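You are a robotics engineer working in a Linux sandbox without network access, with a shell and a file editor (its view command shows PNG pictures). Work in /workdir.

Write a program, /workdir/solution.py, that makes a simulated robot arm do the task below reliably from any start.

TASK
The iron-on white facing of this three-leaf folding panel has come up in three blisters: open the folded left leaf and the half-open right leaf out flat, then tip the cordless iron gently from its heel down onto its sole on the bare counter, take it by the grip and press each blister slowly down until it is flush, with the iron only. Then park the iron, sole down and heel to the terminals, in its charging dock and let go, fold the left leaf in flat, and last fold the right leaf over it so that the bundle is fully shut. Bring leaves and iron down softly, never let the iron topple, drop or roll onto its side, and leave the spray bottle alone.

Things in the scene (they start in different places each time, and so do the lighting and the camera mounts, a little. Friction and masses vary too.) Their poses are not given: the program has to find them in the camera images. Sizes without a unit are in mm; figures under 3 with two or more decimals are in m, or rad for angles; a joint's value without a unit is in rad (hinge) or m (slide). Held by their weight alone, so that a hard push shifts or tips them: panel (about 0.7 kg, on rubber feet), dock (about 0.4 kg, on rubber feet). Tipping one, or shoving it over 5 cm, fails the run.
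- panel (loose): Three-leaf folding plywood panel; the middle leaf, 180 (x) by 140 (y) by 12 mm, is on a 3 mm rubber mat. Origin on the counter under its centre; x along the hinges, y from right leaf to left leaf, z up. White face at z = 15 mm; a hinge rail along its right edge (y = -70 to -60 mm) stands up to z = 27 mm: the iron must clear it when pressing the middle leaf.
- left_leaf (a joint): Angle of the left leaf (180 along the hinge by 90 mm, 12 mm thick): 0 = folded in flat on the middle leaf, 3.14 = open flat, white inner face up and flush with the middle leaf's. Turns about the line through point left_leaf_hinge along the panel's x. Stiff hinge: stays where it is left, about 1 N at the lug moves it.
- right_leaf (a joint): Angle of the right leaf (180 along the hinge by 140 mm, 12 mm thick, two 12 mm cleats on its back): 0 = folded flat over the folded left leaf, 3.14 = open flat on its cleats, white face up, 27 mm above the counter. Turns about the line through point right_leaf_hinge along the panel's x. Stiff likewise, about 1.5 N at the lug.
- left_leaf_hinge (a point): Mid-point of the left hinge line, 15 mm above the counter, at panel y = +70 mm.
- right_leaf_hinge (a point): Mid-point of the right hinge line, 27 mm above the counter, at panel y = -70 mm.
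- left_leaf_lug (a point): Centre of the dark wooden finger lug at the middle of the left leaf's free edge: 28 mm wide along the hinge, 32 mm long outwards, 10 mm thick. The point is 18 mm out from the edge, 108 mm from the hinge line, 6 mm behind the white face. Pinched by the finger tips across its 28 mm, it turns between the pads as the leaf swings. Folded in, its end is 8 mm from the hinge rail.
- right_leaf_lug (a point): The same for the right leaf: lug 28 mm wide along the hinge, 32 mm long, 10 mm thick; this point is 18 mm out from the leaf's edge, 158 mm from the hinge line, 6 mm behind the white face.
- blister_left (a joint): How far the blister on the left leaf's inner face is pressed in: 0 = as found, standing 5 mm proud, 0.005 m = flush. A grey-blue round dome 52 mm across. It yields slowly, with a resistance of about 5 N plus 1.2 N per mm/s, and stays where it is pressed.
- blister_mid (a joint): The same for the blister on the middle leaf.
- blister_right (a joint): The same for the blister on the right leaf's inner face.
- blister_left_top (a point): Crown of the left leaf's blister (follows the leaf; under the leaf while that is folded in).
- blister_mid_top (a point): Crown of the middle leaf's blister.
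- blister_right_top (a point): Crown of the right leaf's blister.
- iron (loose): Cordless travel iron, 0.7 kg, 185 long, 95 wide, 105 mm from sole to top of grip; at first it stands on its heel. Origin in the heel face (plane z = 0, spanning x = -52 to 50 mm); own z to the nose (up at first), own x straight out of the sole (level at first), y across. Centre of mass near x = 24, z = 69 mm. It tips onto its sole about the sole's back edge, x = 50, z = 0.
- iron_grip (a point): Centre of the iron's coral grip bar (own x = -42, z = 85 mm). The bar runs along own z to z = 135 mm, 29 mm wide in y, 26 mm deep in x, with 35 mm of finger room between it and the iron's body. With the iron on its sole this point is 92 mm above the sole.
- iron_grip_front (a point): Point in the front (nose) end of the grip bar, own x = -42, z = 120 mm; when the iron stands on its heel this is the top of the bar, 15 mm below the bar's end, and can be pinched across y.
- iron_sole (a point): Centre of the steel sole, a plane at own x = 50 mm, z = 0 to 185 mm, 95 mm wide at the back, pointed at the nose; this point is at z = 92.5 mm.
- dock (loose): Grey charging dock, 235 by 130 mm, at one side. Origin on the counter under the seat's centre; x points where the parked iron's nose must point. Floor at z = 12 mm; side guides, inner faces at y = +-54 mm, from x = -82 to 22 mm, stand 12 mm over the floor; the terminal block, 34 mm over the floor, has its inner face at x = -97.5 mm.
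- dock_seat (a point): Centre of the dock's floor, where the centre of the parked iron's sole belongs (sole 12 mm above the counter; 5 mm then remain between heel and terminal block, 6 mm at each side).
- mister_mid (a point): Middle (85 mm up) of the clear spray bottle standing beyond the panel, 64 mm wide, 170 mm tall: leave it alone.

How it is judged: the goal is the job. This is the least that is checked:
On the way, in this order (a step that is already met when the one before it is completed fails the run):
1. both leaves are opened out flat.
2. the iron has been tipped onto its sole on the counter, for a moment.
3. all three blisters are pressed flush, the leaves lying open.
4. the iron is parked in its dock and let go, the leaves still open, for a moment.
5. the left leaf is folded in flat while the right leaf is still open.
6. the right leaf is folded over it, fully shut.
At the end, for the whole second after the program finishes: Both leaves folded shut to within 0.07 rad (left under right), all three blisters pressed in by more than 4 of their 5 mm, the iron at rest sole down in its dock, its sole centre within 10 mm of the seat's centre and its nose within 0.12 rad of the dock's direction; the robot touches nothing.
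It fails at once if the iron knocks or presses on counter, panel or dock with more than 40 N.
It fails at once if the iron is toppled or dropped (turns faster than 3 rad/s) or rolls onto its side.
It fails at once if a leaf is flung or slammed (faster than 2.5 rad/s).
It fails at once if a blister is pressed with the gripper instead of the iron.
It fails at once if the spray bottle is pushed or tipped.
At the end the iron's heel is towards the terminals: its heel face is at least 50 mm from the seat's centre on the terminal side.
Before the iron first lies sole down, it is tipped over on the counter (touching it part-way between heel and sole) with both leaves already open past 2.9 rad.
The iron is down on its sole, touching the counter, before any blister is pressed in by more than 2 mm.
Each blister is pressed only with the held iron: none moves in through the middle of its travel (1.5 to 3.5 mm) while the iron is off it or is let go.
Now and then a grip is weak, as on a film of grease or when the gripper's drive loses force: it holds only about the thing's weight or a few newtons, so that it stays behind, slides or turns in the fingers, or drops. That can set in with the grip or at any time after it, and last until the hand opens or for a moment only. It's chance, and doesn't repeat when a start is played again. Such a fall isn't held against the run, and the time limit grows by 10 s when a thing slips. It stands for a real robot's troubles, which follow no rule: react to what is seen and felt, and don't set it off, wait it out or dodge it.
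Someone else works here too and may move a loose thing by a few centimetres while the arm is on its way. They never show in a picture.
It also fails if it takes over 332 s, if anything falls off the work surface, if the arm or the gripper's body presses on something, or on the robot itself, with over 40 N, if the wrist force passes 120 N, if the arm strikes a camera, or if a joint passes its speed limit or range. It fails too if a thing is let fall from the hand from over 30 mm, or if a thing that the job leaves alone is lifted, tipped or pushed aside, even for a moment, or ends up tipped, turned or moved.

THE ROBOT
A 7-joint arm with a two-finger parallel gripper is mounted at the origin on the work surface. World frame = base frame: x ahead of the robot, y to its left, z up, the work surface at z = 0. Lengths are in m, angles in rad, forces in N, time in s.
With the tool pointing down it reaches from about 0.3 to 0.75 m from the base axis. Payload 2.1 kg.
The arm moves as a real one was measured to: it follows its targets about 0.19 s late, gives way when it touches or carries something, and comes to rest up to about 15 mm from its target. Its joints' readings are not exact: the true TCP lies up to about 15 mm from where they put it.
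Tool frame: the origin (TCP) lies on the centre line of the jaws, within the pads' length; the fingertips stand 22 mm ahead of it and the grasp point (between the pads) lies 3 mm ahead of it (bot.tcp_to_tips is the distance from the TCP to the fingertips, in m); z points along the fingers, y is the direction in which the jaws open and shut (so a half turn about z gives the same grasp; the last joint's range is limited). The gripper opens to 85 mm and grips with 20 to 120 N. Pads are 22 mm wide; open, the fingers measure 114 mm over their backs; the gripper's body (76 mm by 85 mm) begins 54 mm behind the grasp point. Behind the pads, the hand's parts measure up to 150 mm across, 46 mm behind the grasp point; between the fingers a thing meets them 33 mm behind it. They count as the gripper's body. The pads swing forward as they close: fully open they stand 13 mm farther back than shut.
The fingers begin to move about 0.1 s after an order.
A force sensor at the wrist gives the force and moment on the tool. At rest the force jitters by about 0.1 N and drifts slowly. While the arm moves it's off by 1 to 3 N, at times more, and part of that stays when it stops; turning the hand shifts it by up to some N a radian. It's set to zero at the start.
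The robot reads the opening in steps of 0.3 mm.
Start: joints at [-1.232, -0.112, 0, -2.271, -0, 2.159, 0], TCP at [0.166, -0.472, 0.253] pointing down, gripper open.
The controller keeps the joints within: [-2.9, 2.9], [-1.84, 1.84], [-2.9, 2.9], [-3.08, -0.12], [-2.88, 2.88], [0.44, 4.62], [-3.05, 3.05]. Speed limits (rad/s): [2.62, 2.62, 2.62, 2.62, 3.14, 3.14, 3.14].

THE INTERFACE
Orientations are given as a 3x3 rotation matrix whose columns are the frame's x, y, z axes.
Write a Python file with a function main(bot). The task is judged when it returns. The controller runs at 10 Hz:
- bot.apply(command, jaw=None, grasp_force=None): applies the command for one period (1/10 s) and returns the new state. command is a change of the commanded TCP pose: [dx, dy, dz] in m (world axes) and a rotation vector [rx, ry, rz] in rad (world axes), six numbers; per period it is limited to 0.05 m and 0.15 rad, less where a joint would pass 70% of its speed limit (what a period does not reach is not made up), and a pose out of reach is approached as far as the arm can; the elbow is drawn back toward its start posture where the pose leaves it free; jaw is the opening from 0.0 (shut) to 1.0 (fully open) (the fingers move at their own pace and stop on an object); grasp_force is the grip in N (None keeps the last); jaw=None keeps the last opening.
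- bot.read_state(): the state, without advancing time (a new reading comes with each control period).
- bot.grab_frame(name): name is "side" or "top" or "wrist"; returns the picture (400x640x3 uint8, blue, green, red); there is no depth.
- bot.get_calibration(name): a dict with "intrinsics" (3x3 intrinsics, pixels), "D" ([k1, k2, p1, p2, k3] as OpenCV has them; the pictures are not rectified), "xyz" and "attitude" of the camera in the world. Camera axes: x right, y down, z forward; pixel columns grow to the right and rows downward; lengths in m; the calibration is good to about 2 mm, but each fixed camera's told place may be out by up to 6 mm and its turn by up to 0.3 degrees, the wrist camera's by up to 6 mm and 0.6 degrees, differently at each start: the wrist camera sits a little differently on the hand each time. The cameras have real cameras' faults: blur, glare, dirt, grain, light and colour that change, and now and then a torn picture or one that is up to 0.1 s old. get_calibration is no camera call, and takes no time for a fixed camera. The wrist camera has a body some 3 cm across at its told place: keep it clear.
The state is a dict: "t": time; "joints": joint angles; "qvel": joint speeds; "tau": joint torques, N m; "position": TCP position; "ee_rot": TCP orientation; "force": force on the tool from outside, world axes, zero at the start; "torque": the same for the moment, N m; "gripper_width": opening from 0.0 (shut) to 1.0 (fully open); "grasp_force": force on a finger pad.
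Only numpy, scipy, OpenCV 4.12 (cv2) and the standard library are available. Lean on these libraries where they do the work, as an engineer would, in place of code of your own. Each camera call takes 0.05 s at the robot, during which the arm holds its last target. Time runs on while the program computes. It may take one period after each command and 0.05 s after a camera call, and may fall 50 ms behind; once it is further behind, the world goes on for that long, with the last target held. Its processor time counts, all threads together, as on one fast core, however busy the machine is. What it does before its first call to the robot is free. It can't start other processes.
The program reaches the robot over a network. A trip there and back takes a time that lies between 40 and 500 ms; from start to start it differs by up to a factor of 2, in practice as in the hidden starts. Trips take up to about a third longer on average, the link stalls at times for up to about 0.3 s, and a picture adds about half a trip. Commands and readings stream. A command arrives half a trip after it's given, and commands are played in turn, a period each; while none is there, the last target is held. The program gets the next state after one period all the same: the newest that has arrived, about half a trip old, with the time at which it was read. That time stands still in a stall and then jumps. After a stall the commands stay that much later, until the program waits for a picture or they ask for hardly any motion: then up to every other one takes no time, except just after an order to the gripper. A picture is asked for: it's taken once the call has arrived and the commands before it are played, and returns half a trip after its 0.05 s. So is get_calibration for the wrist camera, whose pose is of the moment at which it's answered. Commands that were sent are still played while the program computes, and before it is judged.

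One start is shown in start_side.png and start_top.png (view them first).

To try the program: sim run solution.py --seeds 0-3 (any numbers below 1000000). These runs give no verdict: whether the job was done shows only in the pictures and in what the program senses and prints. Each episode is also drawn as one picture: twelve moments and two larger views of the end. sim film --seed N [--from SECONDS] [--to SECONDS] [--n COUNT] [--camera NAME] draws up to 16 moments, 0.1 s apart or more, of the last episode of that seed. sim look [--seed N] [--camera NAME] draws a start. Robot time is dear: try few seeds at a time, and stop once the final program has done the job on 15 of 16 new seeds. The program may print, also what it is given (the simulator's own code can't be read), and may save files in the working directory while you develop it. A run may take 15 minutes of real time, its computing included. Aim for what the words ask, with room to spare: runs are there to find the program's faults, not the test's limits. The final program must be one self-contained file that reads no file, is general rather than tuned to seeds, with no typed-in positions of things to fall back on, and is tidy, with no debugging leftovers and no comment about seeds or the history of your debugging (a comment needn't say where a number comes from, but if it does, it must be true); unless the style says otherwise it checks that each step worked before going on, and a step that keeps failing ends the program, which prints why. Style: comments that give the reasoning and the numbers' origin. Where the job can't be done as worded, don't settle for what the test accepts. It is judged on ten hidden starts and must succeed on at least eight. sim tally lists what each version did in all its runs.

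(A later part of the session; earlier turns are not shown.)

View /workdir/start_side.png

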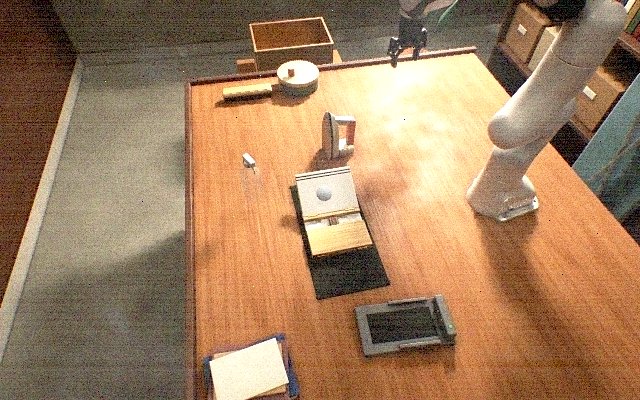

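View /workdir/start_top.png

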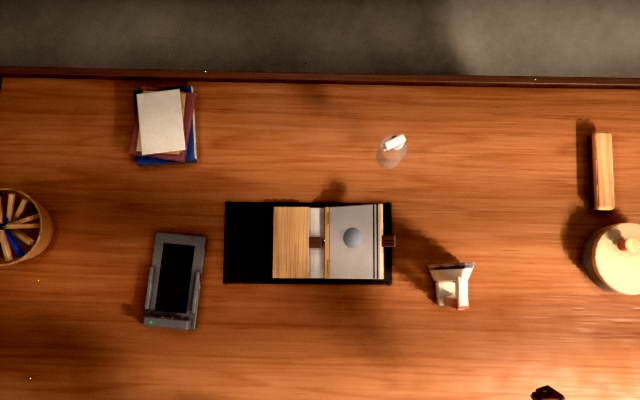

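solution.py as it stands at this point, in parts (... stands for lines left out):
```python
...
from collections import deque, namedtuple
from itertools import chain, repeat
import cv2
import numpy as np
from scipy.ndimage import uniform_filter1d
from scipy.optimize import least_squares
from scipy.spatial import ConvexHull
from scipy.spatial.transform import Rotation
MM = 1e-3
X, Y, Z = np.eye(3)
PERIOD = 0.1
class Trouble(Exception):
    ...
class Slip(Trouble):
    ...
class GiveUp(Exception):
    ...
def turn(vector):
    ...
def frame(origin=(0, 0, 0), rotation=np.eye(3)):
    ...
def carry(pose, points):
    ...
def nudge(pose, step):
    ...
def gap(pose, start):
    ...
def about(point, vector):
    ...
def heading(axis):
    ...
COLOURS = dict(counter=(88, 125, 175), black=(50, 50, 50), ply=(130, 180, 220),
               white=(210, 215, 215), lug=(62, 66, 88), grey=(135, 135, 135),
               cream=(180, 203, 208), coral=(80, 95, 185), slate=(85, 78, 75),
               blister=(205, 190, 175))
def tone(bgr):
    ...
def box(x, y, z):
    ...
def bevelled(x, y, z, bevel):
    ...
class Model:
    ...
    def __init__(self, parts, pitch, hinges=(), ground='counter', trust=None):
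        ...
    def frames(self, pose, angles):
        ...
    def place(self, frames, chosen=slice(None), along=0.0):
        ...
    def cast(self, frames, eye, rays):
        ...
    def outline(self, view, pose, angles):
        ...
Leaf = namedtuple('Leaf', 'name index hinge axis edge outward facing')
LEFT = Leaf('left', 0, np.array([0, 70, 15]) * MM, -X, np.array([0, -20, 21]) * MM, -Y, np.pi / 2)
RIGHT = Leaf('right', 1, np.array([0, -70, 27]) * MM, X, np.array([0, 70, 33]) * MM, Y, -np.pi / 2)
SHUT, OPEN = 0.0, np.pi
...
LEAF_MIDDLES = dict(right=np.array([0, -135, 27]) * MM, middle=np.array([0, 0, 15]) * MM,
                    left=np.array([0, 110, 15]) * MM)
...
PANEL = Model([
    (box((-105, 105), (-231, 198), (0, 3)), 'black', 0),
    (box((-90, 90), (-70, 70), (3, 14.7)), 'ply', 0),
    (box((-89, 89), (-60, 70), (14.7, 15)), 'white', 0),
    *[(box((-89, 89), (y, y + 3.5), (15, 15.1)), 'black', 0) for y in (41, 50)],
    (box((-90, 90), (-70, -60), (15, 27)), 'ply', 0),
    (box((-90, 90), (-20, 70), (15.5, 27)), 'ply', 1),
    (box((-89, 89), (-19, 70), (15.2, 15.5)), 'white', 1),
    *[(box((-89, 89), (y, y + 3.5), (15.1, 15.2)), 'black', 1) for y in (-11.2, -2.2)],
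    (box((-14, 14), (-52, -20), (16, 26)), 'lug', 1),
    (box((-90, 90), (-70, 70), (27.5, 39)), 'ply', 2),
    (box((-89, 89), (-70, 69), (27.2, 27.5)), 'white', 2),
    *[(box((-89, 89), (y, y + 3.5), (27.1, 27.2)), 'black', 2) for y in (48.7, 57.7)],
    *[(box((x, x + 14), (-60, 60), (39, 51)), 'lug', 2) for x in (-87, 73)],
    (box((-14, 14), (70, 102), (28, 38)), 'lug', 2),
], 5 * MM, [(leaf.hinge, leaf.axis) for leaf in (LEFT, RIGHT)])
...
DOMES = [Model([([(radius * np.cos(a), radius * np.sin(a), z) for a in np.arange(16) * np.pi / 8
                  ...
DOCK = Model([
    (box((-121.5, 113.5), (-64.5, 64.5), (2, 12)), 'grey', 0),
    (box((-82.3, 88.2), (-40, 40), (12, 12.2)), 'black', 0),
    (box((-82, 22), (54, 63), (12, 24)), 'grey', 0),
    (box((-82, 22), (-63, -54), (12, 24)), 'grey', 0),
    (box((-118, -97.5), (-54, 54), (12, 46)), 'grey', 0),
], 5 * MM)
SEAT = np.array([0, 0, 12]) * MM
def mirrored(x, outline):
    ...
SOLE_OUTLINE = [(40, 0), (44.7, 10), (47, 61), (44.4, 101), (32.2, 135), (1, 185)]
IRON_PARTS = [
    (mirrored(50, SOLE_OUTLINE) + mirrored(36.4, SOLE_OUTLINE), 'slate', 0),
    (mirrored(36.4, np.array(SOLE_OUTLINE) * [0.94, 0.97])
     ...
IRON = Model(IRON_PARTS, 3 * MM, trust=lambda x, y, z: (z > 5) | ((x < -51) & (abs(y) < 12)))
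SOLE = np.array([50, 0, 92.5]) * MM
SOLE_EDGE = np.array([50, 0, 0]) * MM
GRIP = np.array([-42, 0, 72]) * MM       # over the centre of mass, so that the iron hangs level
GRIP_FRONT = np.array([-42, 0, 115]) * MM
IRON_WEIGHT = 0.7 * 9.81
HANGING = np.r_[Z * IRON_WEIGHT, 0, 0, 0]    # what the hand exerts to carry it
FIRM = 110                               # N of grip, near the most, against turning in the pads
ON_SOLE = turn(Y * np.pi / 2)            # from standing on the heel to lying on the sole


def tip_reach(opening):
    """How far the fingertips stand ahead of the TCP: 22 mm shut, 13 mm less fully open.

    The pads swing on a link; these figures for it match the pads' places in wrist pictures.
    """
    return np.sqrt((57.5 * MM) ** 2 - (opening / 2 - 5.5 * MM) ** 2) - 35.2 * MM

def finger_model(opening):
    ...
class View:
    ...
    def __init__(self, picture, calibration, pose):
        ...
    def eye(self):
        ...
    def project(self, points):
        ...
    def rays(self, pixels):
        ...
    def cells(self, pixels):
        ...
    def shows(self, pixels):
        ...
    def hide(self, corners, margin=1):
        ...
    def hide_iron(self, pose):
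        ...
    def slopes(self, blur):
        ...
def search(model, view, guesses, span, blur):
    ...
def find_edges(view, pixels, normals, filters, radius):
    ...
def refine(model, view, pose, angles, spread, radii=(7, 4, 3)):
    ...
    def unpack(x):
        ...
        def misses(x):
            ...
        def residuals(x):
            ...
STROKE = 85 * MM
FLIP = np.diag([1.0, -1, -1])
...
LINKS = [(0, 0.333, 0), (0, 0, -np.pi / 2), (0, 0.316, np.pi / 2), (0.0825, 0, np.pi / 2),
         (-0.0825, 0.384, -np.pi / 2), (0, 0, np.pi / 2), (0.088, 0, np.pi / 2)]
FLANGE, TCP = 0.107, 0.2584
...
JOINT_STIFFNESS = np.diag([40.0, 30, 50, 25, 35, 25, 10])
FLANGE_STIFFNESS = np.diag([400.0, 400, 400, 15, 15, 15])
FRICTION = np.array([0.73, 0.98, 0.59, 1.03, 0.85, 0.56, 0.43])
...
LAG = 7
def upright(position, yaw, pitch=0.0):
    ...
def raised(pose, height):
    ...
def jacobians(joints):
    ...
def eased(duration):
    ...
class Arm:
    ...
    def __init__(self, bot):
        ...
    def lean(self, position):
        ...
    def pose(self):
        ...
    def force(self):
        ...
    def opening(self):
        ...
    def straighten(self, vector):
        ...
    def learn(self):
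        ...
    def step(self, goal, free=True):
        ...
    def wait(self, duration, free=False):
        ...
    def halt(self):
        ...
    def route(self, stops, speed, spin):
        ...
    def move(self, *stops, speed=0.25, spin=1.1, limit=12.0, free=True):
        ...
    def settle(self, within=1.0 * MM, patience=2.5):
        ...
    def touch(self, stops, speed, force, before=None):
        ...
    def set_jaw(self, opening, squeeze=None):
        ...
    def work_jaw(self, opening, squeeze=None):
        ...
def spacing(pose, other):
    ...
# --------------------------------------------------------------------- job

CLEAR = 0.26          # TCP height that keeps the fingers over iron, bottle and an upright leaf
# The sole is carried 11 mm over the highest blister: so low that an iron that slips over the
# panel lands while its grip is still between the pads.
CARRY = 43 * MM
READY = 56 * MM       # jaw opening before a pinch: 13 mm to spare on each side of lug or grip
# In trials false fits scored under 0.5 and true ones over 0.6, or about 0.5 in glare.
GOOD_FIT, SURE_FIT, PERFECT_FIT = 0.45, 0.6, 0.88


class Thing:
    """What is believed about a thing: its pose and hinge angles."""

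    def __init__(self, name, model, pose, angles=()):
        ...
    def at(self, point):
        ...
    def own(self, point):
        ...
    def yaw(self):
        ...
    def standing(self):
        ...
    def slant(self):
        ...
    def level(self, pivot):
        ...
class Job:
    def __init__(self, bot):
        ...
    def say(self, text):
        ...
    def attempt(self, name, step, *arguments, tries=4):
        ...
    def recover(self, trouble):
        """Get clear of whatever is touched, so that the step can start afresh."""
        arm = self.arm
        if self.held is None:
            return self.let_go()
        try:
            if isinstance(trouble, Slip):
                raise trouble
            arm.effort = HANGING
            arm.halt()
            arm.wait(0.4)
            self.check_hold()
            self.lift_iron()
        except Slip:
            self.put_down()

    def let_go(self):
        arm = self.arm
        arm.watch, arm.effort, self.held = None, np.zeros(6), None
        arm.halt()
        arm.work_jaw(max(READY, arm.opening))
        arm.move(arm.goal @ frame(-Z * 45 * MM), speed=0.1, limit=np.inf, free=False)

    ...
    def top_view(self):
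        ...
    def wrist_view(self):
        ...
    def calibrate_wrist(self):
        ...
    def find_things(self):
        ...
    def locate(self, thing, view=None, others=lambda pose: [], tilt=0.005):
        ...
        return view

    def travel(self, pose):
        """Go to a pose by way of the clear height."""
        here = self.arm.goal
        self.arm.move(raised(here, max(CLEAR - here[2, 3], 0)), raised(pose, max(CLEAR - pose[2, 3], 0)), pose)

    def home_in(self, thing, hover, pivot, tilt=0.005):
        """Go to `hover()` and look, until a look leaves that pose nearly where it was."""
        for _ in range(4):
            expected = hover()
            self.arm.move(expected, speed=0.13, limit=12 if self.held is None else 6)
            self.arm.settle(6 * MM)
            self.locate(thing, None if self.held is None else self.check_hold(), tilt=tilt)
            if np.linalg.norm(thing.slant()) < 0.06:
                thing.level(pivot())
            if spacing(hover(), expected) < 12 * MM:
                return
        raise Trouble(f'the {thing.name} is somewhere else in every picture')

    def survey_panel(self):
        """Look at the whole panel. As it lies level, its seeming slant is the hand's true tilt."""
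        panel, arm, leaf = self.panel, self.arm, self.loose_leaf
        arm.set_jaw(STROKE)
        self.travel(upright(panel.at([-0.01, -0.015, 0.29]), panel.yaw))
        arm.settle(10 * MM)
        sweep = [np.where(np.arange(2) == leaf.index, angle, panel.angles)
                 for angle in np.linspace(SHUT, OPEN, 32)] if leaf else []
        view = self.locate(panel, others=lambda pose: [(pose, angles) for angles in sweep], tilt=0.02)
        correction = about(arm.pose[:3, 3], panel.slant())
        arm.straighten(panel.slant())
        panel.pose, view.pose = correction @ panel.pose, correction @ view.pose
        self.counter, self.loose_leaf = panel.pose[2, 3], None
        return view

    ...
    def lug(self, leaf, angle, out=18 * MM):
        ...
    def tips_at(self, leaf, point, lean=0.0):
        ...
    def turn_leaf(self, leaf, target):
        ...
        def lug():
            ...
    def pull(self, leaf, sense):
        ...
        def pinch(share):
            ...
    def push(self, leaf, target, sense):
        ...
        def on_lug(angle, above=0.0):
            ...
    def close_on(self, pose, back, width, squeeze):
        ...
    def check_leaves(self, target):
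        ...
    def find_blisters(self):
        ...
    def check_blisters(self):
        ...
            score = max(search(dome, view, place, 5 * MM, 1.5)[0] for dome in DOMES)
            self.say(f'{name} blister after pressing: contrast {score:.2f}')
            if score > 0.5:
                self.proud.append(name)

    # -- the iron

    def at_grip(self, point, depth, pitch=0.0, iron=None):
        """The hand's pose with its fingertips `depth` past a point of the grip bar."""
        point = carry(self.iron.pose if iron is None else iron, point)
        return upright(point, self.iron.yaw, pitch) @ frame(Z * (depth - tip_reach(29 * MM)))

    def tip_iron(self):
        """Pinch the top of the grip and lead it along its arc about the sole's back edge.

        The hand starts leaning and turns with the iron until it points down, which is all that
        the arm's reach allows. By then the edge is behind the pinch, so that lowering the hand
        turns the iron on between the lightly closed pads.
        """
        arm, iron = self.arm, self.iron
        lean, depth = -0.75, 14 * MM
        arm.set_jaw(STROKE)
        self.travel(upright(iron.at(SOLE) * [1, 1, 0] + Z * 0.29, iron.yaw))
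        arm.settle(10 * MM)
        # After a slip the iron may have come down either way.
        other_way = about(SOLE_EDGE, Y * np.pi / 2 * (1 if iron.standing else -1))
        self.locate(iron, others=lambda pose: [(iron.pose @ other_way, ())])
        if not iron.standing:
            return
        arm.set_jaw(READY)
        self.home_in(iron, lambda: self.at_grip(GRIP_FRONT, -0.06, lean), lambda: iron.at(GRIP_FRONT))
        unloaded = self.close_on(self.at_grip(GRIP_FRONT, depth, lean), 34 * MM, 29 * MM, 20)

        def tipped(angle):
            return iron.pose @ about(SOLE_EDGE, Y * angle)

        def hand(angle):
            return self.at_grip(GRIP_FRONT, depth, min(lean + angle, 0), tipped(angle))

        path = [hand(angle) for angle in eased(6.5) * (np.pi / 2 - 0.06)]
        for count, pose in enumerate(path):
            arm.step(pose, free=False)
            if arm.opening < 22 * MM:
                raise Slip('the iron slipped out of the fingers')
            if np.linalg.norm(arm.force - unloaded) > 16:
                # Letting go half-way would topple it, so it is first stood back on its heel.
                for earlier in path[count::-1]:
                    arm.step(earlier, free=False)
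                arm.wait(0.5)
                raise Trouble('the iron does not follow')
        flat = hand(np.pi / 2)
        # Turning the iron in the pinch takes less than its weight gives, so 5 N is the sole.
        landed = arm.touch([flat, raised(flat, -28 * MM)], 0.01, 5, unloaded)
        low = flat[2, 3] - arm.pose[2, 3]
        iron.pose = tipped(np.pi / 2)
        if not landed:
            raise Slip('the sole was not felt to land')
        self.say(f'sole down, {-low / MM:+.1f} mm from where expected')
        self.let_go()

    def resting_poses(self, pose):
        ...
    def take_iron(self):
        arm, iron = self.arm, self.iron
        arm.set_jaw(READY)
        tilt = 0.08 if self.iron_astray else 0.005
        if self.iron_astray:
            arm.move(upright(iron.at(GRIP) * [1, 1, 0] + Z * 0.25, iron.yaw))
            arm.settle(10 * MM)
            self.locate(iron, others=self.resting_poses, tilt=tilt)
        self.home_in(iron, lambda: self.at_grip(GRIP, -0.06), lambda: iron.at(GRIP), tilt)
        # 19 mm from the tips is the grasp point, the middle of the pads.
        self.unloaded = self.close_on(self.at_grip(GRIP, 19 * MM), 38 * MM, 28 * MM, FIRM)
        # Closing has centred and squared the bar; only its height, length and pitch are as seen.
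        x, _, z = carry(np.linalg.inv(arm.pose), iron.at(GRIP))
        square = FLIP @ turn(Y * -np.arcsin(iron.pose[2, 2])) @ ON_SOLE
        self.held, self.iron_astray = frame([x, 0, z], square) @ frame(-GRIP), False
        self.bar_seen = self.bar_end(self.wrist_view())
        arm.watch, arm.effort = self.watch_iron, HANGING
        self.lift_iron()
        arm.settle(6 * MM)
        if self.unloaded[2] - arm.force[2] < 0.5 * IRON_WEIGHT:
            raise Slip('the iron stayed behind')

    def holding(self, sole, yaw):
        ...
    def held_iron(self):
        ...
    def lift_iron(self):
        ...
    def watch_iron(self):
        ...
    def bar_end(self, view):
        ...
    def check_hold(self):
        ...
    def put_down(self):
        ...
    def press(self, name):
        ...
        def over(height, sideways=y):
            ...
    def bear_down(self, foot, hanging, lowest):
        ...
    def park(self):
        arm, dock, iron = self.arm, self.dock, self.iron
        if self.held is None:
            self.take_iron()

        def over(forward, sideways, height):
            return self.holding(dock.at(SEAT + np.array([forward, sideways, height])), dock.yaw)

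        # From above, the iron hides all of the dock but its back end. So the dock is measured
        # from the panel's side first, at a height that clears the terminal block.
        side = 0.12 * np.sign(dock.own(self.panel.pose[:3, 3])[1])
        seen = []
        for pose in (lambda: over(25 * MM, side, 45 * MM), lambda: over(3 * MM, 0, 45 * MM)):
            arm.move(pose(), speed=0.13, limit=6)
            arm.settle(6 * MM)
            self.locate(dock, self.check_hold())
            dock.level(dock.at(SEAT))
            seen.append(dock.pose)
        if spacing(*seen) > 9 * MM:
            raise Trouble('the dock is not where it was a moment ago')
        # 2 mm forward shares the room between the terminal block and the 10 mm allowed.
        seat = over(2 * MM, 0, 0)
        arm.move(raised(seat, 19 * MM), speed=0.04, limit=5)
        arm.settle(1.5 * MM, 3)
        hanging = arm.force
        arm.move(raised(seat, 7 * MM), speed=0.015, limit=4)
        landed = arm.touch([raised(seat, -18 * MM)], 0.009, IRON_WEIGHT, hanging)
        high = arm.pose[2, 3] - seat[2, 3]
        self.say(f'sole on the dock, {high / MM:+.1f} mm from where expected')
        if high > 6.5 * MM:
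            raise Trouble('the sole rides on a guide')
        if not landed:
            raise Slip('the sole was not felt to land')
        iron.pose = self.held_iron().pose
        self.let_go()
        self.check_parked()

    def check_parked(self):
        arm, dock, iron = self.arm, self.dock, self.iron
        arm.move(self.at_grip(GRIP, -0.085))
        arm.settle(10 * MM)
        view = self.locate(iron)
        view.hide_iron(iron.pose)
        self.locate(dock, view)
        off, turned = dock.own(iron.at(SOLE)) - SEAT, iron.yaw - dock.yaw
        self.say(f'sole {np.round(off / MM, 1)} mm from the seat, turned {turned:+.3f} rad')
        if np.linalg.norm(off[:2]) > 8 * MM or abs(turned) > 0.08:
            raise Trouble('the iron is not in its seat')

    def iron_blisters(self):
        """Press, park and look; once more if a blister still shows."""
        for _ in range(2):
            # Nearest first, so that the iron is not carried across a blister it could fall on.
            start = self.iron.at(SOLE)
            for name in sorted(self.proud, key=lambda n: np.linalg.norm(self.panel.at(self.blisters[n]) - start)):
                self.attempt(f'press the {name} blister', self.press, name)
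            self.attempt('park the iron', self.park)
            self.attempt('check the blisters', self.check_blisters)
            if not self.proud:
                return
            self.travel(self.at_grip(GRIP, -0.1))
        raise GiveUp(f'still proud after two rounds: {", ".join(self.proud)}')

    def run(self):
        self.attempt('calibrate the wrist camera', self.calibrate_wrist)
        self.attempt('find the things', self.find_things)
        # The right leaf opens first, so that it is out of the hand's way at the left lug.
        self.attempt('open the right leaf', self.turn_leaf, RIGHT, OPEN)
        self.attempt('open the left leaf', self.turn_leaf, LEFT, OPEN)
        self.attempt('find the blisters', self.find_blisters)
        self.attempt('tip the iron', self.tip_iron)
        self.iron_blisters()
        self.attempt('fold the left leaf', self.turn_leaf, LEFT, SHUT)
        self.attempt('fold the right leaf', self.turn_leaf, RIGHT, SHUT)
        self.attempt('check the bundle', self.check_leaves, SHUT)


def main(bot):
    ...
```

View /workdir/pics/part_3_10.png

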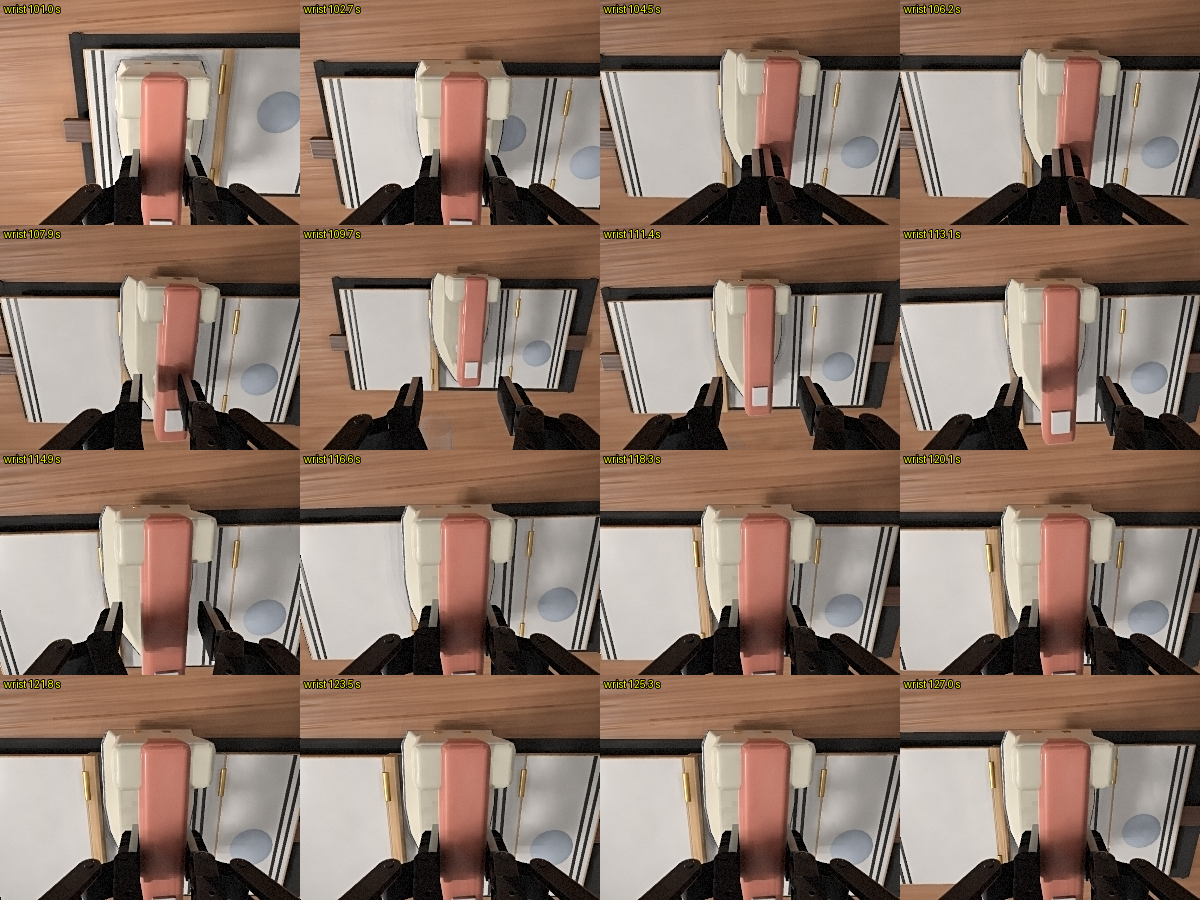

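```bash
cd /workdir && python3 - <<'E'
exec(open('/workdir/dev/ed.py').read())
between("    def home_in(self","    def survey_panel",'''    def home_in(self, thing, hover, pivot, level=True):
        """Go to `hover()` and look, until a look leaves that pose nearly where it was.

        A thing known to be `level` is set level about `pivot()`, the point that is to be touched.
        """
        for _ in range(4):
            expected = hover()
            self.arm.move(expected, speed=0.13, limit=12 if self.held is None else 6)
            self.arm.settle(6 * MM)
            view = None if self.held is None else self.check_hold()
            self.locate(thing, view, tilt=0.005 if level else ASKEW)
            if level:
                thing.level(pivot())
            if spacing(hover(), expected) < 12 * MM:
                return
        raise Trouble(f'the {thing.name} is somewhere else in every picture')

''')
rep("# In trials false fits","ASKEW = 0.08          # rad; typical tilt of an iron that has landed on a step of the panel\n# In trials false fits")
between("    def at_grip(self","    def tip_iron(",'''    def at_top(self, depth, pitch, iron):
        """The hand's pose with its fingertips `depth` past the front end of the grip."""
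        return upright(carry(iron, GRIP_FRONT), self.iron.yaw, pitch) @ frame(Z * (depth - tip_reach(BAR)))

    def at_grip(self, depth):
        """The hand's pose, square to the lying iron, with its fingertips `depth` past the grip."""
        return self.iron.pose @ frame(GRIP, IN_HAND.T) @ frame(Z * (depth - tip_reach(BAR)))

''')
rep("self.at_grip(GRIP_FRONT, -0.06, lean)","self.at_top(-0.06, lean, iron.pose)")
rep("self.at_grip(GRIP_FRONT, depth, lean), 34 * MM, 29 * MM, 20)","self.at_top(depth, lean, iron.pose), 34 * MM, BAR, 20)")
rep("self.at_grip(GRIP_FRONT, depth, min(lean + angle, 0), tipped(angle))","self.at_top(depth, min(lean + angle, 0), tipped(angle))")
between("        tilt = 0.08 if self.iron_astray","        self.bar_seen = self.bar_end",'''        if self.iron_astray:
            arm.move(upright(iron.at(GRIP) * [1, 1, 0] + Z * 0.25, iron.yaw))
            arm.settle(10 * MM)
            self.locate(iron, others=self.resting_poses, tilt=ASKEW)
        self.home_in(iron, lambda: self.at_grip(-0.06), lambda: iron.at(GRIP), not self.iron_astray)
        # 19 mm from the tips is the grasp point, the middle of the pads.
        self.unloaded = self.close_on(self.at_grip(19 * MM), 38 * MM, BAR, FIRM)
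        # Closing has centred the bar between the pads.
        centred = carry(np.linalg.inv(arm.pose), iron.at(GRIP)) * [1, 0, 1]
        self.held, self.iron_astray = frame(centred, IN_HAND) @ frame(-GRIP), False
''')
rep("self.at_grip(GRIP, -0.085)","self.at_grip(-0.085)")
rep("self.at_grip(GRIP, -0.1)","self.at_grip(-0.1)")
rep("""ON_SOLE = turn(Y * np.pi / 2)            # from standing on the heel to lying on the sole
""","""ON_SOLE = turn(Y * np.pi / 2)            # from standing on the heel to lying on the sole
IN_HAND = turn(X * np.pi) @ ON_SOLE      # the iron's axes as seen by the hand that holds it
BAR = 29 * MM
""")
rep("""        arm.halt()
        if arm.opening > 22 * MM:
""","""        arm.halt()
        arm.wait(0.6)                # time for the fingers to shut if they are empty
        if arm.opening > 22 * MM:
""")
rep("""        # 2 mm forward shares the room between the terminal block and the 10 mm allowed.
        seat = over(2 * MM, 0, 0)""","""        # The terminal block is 5 mm behind the seat and 10 mm are allowed in front of it.
        seat = over(1 * MM, 0, 0)""")
rep("np.linalg.norm(off[:2]) > 8 * MM","np.linalg.norm(off[:2]) > 9 * MM")
save()
E
cat > dev/x_tip.py <<'E'

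# dev: lose the iron while tipping, once early and once late
class _Bot2:
    def __init__(s,bot): s.b=bot;s.weak=0;s.plan=[22,42];s.n=0
    def __getattr__(s,k): return getattr(s.b,k)
    def apply(s,c,jaw=None,grasp_force=None):
        s.n=s.n+1 if _sys._getframe(3).f_code.co_name=='tip_iron' else 0
        if s.plan and s.n==s.plan[0]: s.plan.pop(0);s.weak=8;_JOB[0].say('INJECT')
        if s.weak: s.weak-=1;jaw=36/85
        return s.b.apply(c,jaw=jaw,grasp_force=grasp_force)
_m2=main
def main(bot): _m2(_Bot2(bot))
def _run(self):
    self.attempt('calibrate the wrist camera', self.calibrate_wrist)
    self.attempt('find the things', self.find_things)
    self.survey_panel()
    self.attempt('tip the iron', self.tip_iron)
    self.attempt('take',self.take_iron)
    self.put_down()
Job.run=_run
E
cat solution.py dev/hook.py dev/x_tip.py > dev/run_c.py; cat solution.py dev/hook.py dev/x_drop.py dev/p1.py > dev/run_b.py
(sim run dev/run_c.py --seeds 2,14 > data/out_c.txt 2>&1 &) ; sim run dev/run_b.py --seeds 10,0 > data/out_b.txt 2>&1; grep -v " cop " data/out_b.txt; cat data/out_c.txt
```

```text
seed 10: ran (228.31 s, 6.57 s of it while the program computed)
  peaks (forces smoothed over 0.04 s; joint_speed as a share of its limit): {'wrist_N': 10.35, 'joint_speed': 0.49}
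  printed:
      0.0 s  calibrate the wrist camera: done
      0.0 s  find the things: done
     16.6 s  right leaf on its stop, -1.2 mm from where expected
     17.1 s  open the right leaf: done
     46.1 s  left leaf on its stop, +2.4 mm from where expected
     46.6 s  open the left leaf: done
     50.2 s  right blister at [   9. -134.] mm (contrast 0.94)
     50.2 s  middle blister at [-19.   1.] mm (contrast 0.93)
     50.2 s  left blister at [ 19. 111.] mm (contrast 0.94)
     50.2 s  find the blisters: done
     68.9 s  sole down, -0.1 mm from where expected
     70.2 s  tip the iron: done
     78.5 s  INJECT drop
     78.7 s  press the right blister: the grip on the iron gave way
     95.3 s  bar [0 0]
    102.3 s  right blister sank 3.4 mm, sole -0.8 mm from where expected
    102.9 s  press the right blister: done
    104.2 s  INJECT drop
    104.6 s  press the middle blister: the grip on the iron gave way
    117.0 s  bar [1 0]
    124.7 s  middle blister sank 4.2 mm, sole -3.8 mm from where expected
    125.5 s  press the middle blister: done
    127.7 s  bar [0 0]
    134.5 s  left blister sank 5.7 mm, sole -0.8 mm from where expected
    135.3 s  press the left blister: done
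    137.6 s  bar [0 0]
    138.6 s  INJECT drop
    138.8 s  park the iron: the grip on the iron gave way
    150.9 s  bar [1 1]
    152.9 s  bar [-1  1]
    158.0 s  sole on the dock, -1.2 mm from where expected
    160.6 s  sole [4.9 0.1 2.4] mm from the seat, turned -0.005 rad
    160.6 s  park the iron: done
    163.8 s  right blister after pressing: contrast 0.02
    163.8 s  middle blister after pressing: contrast -0.01
    163.8 s  left blister after pressing: contrast 0.00
    163.8 s  check the blisters: done
    191.4 s  left leaf on its stop, +2.4 mm from where expected
    191.9 s  fold the left leaf: done
    223.1 s  right leaf on its stop, +1.3 mm from where expected
    223.6 s  fold the right leaf: done
    226.8 s  check the bundle: done
    log /workdir/data/r_17561_217.pkl
seed 0: ran (181.64 s, 23.27 s of it while the program computed)
  peaks (forces smoothed over 0.04 s; joint_speed as a share of its limit): {'wrist_N': 11.44, 'joint_speed': 0.49}
  printed:
      0.0 s  calibrate the wrist camera: done
      0.0 s  find the things: done
     16.3 s  right leaf on its stop, -2.0 mm from where expected
     16.8 s  open the right leaf: done
     46.5 s  left leaf on its stop, +1.9 mm from where expected
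     47.0 s  open the left leaf: done
     50.7 s  right blister at [   9. -136.] mm (contrast 0.46)
     50.7 s  middle blister at [-18.   1.] mm (contrast 0.56)
     50.7 s  left blister at [ 19. 112.] mm (contrast 0.67)
     50.7 s  find the blisters: done
     71.6 s  sole down, +2.4 mm from where expected
     72.9 s  tip the iron: done
     83.9 s  INJECT drop
     84.2 s  press the right blister: the grip on the iron gave way
    107.0 s  bar [0 0]
    114.3 s  right blister sank 2.6 mm, sole -3.7 mm from where expected
    114.9 s  press the right blister: done
    116.1 s  INJECT drop
    116.6 s  press the middle blister: the grip on the iron gave way
    137.3 s  bar [ 0 -1]
    145.1 s  middle blister sank 4.6 mm, sole -4.4 mm from where expected
    145.9 s  press the middle blister: done
    148.2 s  bar [-1 -1]
    155.2 s  left blister sank 5.7 mm, sole +1.0 mm from where expected
    156.0 s  press the left blister: done
    158.3 s  bar [-1 -2]
    159.4 s  INJECT drop
    159.8 s  park the iron: the grip on the iron gave way
    168.0 s  park the iron: the iron is not clear in the picture (fit 0.44)
    173.1 s  park the iron: the iron is not clear in the picture (fit 0.42)
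    179.2 s  park the iron: the iron is not clear in the picture (fit 0.41)
    179.2 s  stopped: could not park the iron in 4 tries: the iron is not clear in the picture (fit 0.41)
    log /workdir/data/r_17553_860.pkl
seed 0 drawn, picture: /workdir/pics/film_27_0.png
seed 10 drawn, picture: /workdir/pics/film_27_10.png
2 run
seed 2: ran (45.11 s, 3.77 s of it while the program computed)
  peaks (forces smoothed over 0.04 s; joint_speed as a share of its limit): {'wrist_N': 12.75, 'joint_speed': 0.66}; upsets: ['iron was moved 19 mm at 11.7 s']
  printed:
      0.0 s  calibrate the wrist camera: done
      0.0 s  find the things: done
     22.6 s  INJECT
     24.6 s  INJECT
     27.1 s  sole down, +30.3 mm from where expected
     28.6 s  tip the iron: done
     38.3 s  take: done
    log /workdir/data/r_17435_730.pkl
seed 14: ran (40.42 s, 3.93 s of it while the program computed)
  peaks (forces smoothed over 0.04 s; joint_speed as a share of its limit): {'wrist_N': 7.16, 'joint_speed': 0.6}
  printed:
      0.0 s  calibrate the wrist camera: done
      0.0 s  find the things: done
     20.3 s  INJECT
     21.4 s  tip the iron: the iron slipped out of the fingers
     24.5 s  tip the iron: done
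     33.1 s  take: done
    log /workdir/data/r_17424_552.pkl
seed 2 drawn, picture: /workdir/pics/film_26_2.png
seed 14 drawn, picture: /workdir/pics/film_26_14.png
2 run
```

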